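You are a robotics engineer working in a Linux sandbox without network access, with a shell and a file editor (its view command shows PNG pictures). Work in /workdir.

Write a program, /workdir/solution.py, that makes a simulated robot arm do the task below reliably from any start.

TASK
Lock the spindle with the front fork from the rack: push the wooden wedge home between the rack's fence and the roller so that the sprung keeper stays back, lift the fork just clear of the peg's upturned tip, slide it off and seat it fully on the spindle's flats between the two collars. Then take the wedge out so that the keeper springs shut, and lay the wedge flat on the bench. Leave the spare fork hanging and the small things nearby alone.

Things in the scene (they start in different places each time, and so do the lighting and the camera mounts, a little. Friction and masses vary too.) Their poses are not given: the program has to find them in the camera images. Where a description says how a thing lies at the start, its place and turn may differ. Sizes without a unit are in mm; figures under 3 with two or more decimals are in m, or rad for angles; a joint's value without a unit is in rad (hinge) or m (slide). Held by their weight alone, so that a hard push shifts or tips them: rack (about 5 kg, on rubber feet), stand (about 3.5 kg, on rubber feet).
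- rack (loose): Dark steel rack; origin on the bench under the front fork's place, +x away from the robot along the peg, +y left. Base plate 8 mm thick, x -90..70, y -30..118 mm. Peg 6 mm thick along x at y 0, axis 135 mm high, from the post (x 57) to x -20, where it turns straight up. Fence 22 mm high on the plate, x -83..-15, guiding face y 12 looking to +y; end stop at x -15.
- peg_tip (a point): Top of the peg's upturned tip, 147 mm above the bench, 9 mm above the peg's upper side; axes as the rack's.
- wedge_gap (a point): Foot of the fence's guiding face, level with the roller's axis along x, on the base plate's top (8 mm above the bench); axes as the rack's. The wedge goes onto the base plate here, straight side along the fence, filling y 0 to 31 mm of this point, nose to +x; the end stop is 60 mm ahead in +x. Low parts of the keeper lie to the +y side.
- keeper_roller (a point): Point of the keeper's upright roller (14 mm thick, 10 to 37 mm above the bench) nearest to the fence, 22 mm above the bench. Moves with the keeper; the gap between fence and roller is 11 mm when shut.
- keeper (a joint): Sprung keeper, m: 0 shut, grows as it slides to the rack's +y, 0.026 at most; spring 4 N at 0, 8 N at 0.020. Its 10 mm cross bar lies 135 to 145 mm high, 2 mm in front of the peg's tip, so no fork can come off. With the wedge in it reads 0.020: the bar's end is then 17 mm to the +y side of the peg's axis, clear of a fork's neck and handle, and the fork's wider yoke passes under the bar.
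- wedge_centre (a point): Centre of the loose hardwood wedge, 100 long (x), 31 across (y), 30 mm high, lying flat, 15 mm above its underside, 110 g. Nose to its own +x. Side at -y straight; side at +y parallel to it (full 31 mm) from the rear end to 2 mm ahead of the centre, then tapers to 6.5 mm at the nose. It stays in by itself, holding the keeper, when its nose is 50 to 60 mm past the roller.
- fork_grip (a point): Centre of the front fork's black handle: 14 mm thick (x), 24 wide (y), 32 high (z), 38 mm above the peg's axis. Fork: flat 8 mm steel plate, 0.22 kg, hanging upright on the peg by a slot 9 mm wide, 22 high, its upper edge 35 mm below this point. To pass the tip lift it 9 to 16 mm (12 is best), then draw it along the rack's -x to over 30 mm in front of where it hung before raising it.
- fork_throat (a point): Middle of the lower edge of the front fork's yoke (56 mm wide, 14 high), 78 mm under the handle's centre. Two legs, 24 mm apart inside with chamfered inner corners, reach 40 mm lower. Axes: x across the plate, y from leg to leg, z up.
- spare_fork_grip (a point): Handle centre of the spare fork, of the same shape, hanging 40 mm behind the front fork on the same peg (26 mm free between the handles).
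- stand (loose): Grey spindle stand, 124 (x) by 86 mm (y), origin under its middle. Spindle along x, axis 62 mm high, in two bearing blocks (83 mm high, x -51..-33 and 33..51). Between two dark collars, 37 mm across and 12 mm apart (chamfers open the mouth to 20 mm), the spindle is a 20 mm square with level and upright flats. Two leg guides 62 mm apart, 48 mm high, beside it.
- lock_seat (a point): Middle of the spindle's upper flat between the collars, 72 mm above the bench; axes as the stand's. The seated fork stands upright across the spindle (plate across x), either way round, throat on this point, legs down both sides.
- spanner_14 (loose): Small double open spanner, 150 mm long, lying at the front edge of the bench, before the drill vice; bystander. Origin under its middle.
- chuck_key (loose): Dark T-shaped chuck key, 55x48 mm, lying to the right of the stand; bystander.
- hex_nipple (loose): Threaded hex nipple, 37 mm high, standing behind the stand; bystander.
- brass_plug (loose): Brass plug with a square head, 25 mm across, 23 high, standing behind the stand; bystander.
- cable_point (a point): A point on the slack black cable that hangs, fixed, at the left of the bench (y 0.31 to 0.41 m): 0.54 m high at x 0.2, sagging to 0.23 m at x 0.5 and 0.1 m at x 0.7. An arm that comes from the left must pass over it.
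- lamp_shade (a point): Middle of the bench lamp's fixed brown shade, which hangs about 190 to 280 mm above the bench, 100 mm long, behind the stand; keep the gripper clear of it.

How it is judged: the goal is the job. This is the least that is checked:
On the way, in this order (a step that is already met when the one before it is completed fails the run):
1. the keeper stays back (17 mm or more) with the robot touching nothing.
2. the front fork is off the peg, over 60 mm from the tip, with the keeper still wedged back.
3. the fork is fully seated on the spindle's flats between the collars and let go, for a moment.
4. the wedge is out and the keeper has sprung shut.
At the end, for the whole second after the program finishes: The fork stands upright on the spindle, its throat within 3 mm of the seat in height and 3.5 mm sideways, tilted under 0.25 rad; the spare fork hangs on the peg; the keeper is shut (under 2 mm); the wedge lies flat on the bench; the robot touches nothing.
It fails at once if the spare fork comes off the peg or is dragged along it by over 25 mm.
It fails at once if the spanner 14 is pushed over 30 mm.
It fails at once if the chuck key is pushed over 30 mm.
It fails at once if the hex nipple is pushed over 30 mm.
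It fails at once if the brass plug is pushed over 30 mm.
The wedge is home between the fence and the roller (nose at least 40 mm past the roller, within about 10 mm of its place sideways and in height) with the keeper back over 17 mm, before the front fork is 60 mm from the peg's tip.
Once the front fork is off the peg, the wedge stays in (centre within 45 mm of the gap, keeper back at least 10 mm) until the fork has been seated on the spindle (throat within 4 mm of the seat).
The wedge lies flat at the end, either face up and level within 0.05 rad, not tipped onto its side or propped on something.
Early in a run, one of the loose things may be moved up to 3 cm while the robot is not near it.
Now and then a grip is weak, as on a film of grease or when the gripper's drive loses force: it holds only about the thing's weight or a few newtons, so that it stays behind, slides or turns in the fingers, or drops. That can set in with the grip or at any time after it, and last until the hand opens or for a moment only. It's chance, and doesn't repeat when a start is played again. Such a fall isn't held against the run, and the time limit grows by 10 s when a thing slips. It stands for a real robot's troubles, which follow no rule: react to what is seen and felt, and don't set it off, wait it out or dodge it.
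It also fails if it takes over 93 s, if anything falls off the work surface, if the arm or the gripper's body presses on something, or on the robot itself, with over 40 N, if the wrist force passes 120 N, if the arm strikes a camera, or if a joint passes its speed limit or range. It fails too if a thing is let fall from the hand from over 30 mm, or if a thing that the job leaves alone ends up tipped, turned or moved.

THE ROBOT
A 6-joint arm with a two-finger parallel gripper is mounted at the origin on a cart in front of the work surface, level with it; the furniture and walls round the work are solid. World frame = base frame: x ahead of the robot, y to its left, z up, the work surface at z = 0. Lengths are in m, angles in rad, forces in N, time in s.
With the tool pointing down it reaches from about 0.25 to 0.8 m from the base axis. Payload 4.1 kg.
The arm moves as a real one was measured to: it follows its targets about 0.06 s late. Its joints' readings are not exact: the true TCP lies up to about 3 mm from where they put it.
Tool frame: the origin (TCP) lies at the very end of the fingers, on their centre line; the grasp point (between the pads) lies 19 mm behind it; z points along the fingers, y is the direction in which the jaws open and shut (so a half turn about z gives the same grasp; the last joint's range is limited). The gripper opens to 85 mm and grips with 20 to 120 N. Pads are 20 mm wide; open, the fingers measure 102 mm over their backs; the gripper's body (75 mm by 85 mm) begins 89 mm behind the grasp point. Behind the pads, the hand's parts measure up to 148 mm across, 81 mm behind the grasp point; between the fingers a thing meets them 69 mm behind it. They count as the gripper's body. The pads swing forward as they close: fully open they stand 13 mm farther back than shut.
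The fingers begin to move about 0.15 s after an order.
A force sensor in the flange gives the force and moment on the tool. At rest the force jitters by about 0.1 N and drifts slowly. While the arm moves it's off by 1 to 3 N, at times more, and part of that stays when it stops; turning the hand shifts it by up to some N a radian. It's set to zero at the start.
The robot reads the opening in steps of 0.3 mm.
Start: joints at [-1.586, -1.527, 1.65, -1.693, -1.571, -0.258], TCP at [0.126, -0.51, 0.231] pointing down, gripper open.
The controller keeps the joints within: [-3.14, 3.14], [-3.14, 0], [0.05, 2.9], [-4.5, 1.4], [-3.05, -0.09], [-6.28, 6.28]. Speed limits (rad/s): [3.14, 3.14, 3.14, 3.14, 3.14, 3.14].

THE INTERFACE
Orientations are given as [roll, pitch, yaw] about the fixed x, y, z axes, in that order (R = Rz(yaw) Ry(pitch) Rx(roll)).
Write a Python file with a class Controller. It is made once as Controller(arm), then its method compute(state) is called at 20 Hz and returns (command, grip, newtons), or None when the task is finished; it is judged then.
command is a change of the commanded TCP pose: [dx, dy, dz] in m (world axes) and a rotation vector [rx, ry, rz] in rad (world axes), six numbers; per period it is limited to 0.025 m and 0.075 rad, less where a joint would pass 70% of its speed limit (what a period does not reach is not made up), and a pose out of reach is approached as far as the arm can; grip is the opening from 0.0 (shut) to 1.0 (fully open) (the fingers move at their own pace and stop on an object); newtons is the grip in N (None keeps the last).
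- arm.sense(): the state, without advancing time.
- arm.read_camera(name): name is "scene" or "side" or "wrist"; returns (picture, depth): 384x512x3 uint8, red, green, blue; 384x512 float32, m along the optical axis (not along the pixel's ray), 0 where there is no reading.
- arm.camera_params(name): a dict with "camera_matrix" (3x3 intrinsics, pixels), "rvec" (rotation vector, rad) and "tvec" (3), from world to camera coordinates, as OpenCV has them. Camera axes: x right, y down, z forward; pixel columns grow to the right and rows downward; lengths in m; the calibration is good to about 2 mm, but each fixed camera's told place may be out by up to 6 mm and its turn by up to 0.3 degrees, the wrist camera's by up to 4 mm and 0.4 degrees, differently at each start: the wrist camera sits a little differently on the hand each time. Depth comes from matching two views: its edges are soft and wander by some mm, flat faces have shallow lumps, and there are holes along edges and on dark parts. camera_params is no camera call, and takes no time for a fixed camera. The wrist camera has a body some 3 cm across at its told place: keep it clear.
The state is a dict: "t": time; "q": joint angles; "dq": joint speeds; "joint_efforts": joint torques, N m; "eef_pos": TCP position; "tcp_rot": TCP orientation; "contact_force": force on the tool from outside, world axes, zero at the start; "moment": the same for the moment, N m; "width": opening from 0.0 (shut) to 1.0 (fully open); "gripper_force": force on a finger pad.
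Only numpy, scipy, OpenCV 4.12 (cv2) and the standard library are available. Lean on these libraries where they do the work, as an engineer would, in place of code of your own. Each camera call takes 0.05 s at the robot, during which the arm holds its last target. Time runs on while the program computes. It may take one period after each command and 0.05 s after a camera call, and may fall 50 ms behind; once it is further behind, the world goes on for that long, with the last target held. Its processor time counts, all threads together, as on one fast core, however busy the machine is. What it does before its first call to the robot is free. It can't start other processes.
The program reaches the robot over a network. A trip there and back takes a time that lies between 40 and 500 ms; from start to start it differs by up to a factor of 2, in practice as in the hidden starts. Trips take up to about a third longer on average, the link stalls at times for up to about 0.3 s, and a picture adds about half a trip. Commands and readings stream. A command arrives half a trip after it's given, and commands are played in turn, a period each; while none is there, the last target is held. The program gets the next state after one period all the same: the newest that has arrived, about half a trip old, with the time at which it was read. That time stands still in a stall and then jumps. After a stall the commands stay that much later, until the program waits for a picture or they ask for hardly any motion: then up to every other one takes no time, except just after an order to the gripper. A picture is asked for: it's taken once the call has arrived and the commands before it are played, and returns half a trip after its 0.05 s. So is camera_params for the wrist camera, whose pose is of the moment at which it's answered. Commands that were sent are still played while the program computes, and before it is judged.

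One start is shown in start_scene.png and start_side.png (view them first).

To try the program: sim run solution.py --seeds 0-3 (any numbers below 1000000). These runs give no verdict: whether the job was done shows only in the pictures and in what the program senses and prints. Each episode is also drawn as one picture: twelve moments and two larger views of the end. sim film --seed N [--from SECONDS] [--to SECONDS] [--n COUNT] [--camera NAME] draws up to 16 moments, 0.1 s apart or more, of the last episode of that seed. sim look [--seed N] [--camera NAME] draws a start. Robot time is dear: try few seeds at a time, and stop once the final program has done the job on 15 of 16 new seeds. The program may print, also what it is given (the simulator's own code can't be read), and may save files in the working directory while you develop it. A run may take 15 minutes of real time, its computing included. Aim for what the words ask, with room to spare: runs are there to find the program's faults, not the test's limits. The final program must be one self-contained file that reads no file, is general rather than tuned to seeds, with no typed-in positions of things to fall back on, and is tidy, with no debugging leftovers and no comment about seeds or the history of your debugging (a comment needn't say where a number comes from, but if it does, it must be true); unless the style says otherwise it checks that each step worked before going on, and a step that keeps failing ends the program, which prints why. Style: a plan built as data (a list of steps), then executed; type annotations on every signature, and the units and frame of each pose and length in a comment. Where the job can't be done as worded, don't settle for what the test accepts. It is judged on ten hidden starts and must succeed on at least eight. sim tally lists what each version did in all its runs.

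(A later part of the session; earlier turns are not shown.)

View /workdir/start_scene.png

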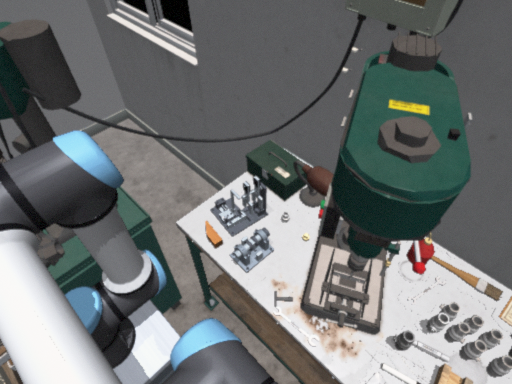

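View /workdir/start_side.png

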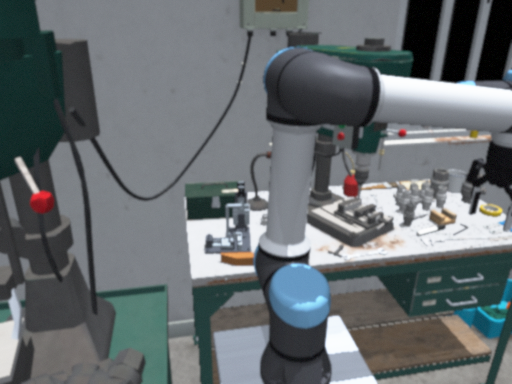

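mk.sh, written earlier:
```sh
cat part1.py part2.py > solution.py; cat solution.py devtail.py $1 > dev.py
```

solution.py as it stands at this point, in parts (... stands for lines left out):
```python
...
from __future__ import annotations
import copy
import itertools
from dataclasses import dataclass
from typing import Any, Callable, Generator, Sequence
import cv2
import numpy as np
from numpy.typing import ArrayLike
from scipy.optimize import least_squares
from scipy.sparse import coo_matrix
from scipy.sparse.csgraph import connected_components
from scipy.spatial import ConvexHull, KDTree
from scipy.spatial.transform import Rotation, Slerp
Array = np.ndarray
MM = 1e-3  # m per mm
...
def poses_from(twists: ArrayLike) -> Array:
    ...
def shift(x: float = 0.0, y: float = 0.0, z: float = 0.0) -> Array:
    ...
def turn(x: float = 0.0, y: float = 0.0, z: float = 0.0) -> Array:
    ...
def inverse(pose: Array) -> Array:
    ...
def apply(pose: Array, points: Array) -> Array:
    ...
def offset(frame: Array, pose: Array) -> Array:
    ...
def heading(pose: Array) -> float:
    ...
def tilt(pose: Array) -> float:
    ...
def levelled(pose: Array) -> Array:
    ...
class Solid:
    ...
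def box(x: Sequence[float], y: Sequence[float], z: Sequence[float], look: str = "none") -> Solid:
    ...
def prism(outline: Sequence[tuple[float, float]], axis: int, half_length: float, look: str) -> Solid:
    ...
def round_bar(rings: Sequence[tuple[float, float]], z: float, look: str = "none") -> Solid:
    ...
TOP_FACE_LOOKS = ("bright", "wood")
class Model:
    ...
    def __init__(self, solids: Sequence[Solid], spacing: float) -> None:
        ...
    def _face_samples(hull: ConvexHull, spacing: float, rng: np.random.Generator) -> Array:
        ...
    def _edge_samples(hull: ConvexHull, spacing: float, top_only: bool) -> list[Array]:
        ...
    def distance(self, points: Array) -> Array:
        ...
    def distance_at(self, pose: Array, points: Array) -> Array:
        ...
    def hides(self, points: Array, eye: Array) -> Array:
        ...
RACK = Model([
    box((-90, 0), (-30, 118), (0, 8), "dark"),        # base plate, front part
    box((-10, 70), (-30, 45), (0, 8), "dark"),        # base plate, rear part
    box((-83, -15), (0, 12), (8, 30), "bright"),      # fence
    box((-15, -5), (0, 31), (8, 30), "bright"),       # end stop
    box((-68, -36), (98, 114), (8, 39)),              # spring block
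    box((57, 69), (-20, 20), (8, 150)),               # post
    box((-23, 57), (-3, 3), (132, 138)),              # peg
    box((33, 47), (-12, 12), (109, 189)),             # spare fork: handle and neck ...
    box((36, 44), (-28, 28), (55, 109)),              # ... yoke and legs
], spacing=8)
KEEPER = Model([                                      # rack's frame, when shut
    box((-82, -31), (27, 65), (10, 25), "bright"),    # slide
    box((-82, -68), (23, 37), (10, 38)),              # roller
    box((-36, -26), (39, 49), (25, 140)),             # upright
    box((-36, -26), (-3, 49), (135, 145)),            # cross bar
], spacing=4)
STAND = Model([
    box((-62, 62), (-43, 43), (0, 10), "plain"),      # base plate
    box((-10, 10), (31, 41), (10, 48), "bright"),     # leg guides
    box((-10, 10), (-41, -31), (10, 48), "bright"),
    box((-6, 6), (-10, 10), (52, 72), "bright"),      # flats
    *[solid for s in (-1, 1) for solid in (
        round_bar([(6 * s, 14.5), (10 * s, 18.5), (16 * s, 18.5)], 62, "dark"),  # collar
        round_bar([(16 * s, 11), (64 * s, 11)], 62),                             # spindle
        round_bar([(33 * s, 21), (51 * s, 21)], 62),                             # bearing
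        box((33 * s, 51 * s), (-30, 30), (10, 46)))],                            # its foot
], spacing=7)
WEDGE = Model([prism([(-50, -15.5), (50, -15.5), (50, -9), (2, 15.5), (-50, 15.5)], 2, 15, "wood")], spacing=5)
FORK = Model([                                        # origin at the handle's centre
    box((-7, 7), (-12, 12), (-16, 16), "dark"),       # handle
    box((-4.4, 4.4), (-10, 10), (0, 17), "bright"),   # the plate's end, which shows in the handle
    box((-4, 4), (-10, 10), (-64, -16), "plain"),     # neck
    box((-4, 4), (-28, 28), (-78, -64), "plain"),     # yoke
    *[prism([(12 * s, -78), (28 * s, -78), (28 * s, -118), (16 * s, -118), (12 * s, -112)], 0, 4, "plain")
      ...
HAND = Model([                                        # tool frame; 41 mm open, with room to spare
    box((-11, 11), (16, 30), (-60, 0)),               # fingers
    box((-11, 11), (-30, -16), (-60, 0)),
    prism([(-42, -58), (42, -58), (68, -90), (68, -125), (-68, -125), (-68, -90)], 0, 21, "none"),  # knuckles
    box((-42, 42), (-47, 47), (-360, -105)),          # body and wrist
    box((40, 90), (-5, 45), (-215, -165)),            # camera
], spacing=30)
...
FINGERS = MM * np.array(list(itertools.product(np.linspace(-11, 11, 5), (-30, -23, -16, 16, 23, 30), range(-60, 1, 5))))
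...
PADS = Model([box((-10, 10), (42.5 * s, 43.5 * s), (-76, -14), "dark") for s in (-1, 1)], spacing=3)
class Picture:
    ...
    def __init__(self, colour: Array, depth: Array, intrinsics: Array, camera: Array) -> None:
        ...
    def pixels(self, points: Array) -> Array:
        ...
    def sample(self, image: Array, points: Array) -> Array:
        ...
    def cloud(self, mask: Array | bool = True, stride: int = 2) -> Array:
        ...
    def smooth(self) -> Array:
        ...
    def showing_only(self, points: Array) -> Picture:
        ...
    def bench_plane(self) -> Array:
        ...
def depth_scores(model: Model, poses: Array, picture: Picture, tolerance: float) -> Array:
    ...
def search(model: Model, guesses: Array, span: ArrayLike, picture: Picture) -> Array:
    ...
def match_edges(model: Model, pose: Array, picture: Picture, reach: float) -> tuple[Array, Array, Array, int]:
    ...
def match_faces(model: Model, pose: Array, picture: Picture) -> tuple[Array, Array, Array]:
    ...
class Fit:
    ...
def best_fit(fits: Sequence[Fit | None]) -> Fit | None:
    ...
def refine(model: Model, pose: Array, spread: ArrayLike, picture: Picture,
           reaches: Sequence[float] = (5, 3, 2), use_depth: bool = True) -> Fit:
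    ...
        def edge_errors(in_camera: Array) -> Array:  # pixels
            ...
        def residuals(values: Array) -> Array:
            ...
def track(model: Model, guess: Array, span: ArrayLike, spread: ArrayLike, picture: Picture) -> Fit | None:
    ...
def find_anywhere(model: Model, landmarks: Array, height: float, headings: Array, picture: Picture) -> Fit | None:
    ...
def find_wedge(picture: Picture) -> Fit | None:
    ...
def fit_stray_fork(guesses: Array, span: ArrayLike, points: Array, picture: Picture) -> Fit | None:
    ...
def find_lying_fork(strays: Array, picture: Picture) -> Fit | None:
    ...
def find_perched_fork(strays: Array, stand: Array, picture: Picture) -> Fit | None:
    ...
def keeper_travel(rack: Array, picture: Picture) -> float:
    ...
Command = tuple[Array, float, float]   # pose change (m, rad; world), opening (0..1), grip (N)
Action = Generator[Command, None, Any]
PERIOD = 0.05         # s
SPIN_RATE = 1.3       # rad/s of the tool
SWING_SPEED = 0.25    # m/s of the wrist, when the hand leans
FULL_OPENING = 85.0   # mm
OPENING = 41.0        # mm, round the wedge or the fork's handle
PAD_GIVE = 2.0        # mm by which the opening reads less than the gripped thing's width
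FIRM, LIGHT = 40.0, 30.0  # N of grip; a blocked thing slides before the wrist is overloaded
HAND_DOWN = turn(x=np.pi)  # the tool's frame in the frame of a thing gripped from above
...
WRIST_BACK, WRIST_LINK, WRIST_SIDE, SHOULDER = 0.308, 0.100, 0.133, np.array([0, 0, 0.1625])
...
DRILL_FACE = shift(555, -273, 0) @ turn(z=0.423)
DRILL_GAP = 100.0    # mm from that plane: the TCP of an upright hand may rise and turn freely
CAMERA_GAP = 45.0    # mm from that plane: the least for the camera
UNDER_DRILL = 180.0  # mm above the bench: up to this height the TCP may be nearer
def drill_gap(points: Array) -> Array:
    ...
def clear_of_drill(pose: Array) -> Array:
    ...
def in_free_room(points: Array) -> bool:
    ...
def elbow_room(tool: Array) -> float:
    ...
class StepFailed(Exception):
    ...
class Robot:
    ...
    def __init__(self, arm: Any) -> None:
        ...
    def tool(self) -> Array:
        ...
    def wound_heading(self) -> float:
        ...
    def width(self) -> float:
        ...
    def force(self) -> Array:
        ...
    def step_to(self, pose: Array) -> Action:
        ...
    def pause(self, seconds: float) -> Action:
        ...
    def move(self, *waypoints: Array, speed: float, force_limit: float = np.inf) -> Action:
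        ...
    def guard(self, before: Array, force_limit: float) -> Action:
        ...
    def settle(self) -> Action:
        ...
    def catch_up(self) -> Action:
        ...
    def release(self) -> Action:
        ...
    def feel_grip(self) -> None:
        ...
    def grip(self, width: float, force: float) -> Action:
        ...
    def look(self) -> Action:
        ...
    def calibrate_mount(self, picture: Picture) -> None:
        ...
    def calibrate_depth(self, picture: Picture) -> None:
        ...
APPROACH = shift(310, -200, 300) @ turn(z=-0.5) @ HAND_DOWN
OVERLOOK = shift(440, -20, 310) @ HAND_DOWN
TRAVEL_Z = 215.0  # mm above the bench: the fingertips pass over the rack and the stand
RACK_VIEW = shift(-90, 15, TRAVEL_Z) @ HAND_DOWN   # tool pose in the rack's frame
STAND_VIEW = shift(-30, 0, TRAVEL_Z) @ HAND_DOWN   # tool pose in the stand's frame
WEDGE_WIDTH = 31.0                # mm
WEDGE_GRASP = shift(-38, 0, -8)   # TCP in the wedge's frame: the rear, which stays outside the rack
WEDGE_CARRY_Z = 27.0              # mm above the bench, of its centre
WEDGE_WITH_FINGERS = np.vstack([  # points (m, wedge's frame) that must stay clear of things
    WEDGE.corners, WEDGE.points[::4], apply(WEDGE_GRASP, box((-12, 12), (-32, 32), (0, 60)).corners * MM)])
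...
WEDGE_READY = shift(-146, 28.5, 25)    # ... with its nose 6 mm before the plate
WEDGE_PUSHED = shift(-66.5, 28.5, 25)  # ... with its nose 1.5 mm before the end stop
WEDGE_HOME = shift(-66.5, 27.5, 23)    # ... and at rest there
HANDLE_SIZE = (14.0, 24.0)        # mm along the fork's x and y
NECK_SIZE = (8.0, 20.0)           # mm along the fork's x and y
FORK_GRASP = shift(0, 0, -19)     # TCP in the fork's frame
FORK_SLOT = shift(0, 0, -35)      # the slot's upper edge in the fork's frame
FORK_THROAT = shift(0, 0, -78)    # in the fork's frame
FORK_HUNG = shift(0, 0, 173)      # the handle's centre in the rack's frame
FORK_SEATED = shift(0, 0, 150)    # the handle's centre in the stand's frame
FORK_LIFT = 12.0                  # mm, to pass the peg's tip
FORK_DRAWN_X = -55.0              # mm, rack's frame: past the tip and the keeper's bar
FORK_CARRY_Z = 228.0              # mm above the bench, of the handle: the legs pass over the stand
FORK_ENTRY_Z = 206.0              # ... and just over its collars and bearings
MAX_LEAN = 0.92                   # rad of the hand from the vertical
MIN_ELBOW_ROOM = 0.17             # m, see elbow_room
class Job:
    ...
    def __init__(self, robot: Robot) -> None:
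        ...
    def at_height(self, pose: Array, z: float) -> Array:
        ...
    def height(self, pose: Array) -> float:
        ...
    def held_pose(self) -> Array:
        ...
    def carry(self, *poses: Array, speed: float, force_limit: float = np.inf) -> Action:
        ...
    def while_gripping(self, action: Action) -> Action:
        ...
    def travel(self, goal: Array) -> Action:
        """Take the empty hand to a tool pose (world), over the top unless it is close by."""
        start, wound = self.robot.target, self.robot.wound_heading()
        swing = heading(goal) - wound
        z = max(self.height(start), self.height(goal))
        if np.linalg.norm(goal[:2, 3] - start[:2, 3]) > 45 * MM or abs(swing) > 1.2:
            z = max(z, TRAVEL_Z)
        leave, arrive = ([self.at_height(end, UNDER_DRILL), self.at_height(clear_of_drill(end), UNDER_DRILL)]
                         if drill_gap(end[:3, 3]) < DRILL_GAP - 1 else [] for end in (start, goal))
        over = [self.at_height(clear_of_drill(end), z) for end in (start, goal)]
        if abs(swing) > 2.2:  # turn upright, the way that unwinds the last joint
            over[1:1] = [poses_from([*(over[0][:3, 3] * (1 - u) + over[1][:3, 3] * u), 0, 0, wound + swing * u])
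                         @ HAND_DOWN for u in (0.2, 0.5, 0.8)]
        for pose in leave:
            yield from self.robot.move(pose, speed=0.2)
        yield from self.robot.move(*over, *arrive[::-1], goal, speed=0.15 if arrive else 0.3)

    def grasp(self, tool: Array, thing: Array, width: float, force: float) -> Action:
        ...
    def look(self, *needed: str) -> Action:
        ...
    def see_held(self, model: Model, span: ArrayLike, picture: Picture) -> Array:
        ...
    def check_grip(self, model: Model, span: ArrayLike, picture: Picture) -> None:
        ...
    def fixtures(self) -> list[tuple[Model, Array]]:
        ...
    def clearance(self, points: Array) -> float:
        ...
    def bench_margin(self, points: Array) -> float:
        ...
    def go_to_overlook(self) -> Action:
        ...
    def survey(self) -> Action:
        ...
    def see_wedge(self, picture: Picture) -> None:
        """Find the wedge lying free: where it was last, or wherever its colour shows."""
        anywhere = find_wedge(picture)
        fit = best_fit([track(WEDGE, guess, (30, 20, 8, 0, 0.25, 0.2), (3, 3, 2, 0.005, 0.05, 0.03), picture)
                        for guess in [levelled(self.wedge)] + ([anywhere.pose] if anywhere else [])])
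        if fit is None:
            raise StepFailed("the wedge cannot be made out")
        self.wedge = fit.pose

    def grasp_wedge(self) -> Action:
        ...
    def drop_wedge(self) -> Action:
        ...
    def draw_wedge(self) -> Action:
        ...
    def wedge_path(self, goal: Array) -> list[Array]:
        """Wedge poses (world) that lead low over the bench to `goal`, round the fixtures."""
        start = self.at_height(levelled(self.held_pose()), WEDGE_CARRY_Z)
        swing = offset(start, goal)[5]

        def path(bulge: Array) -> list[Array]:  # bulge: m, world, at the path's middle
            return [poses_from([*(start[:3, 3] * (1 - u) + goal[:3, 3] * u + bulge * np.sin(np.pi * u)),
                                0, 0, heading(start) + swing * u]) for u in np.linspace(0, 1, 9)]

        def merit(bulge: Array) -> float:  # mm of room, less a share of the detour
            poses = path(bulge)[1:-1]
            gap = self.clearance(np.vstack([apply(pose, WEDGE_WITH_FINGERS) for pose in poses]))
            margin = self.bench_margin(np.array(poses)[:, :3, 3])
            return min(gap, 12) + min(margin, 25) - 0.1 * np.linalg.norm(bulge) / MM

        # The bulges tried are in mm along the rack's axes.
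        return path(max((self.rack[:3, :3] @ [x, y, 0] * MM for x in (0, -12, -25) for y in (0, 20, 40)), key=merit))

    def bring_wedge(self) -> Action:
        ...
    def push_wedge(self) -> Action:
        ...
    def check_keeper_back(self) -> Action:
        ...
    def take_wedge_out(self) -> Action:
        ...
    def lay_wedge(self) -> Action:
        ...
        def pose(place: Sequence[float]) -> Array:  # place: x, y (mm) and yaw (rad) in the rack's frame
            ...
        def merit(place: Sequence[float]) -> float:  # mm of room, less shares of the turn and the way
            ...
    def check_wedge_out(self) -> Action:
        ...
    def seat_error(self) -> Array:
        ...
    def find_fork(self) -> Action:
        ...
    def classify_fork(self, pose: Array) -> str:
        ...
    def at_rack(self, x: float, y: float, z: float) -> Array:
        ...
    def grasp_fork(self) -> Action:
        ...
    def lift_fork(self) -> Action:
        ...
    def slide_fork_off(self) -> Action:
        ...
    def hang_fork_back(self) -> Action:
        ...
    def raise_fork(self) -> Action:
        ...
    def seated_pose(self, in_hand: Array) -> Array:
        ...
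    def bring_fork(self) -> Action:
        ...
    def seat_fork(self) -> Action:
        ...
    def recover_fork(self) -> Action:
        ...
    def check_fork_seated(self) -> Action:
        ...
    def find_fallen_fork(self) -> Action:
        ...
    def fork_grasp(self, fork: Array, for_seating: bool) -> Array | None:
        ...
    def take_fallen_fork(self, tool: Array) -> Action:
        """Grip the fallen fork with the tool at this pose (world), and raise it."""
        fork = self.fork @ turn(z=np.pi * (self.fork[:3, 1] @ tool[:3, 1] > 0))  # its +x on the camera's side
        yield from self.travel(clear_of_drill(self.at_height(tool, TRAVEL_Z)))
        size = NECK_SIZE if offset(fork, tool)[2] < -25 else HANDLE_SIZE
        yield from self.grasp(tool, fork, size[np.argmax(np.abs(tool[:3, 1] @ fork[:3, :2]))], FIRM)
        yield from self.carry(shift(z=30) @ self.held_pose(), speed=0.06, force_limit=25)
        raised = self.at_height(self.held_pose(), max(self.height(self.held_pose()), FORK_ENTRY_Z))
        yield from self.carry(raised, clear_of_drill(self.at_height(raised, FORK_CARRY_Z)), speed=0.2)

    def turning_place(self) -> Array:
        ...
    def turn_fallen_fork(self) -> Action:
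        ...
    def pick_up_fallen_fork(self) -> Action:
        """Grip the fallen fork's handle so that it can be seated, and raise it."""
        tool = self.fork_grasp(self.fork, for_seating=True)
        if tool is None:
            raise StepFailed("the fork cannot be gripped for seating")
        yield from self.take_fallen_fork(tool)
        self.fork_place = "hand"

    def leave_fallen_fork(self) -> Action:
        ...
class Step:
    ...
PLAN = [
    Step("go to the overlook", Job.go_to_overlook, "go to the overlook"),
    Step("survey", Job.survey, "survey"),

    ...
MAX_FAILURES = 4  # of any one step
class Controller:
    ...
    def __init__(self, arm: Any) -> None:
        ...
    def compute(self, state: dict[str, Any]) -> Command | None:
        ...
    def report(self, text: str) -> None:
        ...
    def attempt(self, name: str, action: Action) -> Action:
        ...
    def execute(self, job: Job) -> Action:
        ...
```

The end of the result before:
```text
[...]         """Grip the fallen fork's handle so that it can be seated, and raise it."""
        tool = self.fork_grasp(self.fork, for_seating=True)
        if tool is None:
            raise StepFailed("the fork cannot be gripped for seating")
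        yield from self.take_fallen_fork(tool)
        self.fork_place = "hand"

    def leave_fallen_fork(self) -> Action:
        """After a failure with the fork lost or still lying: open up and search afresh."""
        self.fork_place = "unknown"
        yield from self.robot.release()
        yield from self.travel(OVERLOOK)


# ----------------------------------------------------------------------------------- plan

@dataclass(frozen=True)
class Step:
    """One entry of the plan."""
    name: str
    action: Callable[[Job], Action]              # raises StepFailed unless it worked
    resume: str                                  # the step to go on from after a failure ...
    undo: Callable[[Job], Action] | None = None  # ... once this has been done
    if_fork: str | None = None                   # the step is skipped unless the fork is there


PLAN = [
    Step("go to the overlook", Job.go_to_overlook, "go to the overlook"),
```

```bash
cd /workdir && python3 - <<'E'
def edit(fn, pairs):
    s=open(fn).read()
    for a,b in pairs:
        assert s.count(a)==1,(s.count(a),a)
        s=s.replace(a,b)
    open(fn,'w').write(s)
edit('/workdir/part2.py',[
("Grip the fallen fork's handle so that","Grip the fallen fork so that"),
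("Find the wedge lying free: where","Find the ungripped wedge: where"),
('''        swing = heading(goal) - wound
        z = max(self.height(start), self.height(goal))
''','''        swing = heading(goal) - wound  # rad about the world's z
        z = max(self.height(start), self.height(goal))  # mm above the bench
'''),
("        swing = offset(start, goal)[5]\n","        swing = offset(start, goal)[5]  # rad about the world's z\n"),
("< -25 else HANDLE_SIZE\n","< -25 else HANDLE_SIZE  # the TCP's z: mm, fork's frame\n"),
])
E
sh mk.sh; awk 'length>120{print FILENAME": "FNR": "length}' solution.py; md5sum solution.py; sim run solution.py --seeds 100-103
```

```text
7979f81c18d6aa3a5c9177598aa30a46  solution.py
seed 100: ran (41.51 s, 2.28 s of it while the program computed)
  peaks (forces smoothed over 0.04 s; joint_speed as a share of its limit): {'wrist_N': 14.69, 'joint_speed': 0.5}
  printed:
    39.8 s: done: the spindle is locked, the keeper is shut and the wedge is on the bench
seed 101: ran (47.78 s, 2.65 s of it while the program computed)
  peaks (forces smoothed over 0.04 s; joint_speed as a share of its limit): {'wrist_N': 12.79, 'joint_speed': 0.43}
  printed:
    35.8 s: 'take the wedge out' failed: it has slipped out of the fingers
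    46.0 s: done: the spindle is locked, the keeper is shut and the wedge is on the bench
seed 102: ran (47.71 s, 2.42 s of it while the program computed)
  peaks (forces smoothed over 0.04 s; joint_speed as a share of its limit): {'wrist_N': 15.16, 'joint_speed': 0.48}
  printed:
    20.0 s: 'lift the fork' failed: it has slipped 13 mm in the fingers
    46.0 s: done: the spindle is locked, the keeper is shut and the wedge is on the bench
seed 103: ran (41.87 s, 2.28 s of it while the program computed)
  peaks (forces smoothed over 0.04 s; joint_speed as a share of its limit): {'wrist_N': 15.41, 'joint_speed': 0.47}
  printed:
    40.2 s: done: the spindle is locked, the keeper is shut and the wedge is on the bench
seed 100 drawn, picture: /workdir/pics/film_49_100.png
seed 101 drawn, picture: /workdir/pics/film_49_101.png
seed 102 drawn, picture: /workdir/pics/film_49_102.png
seed 103 drawn, picture: /workdir/pics/film_49_103.png
4 run
```

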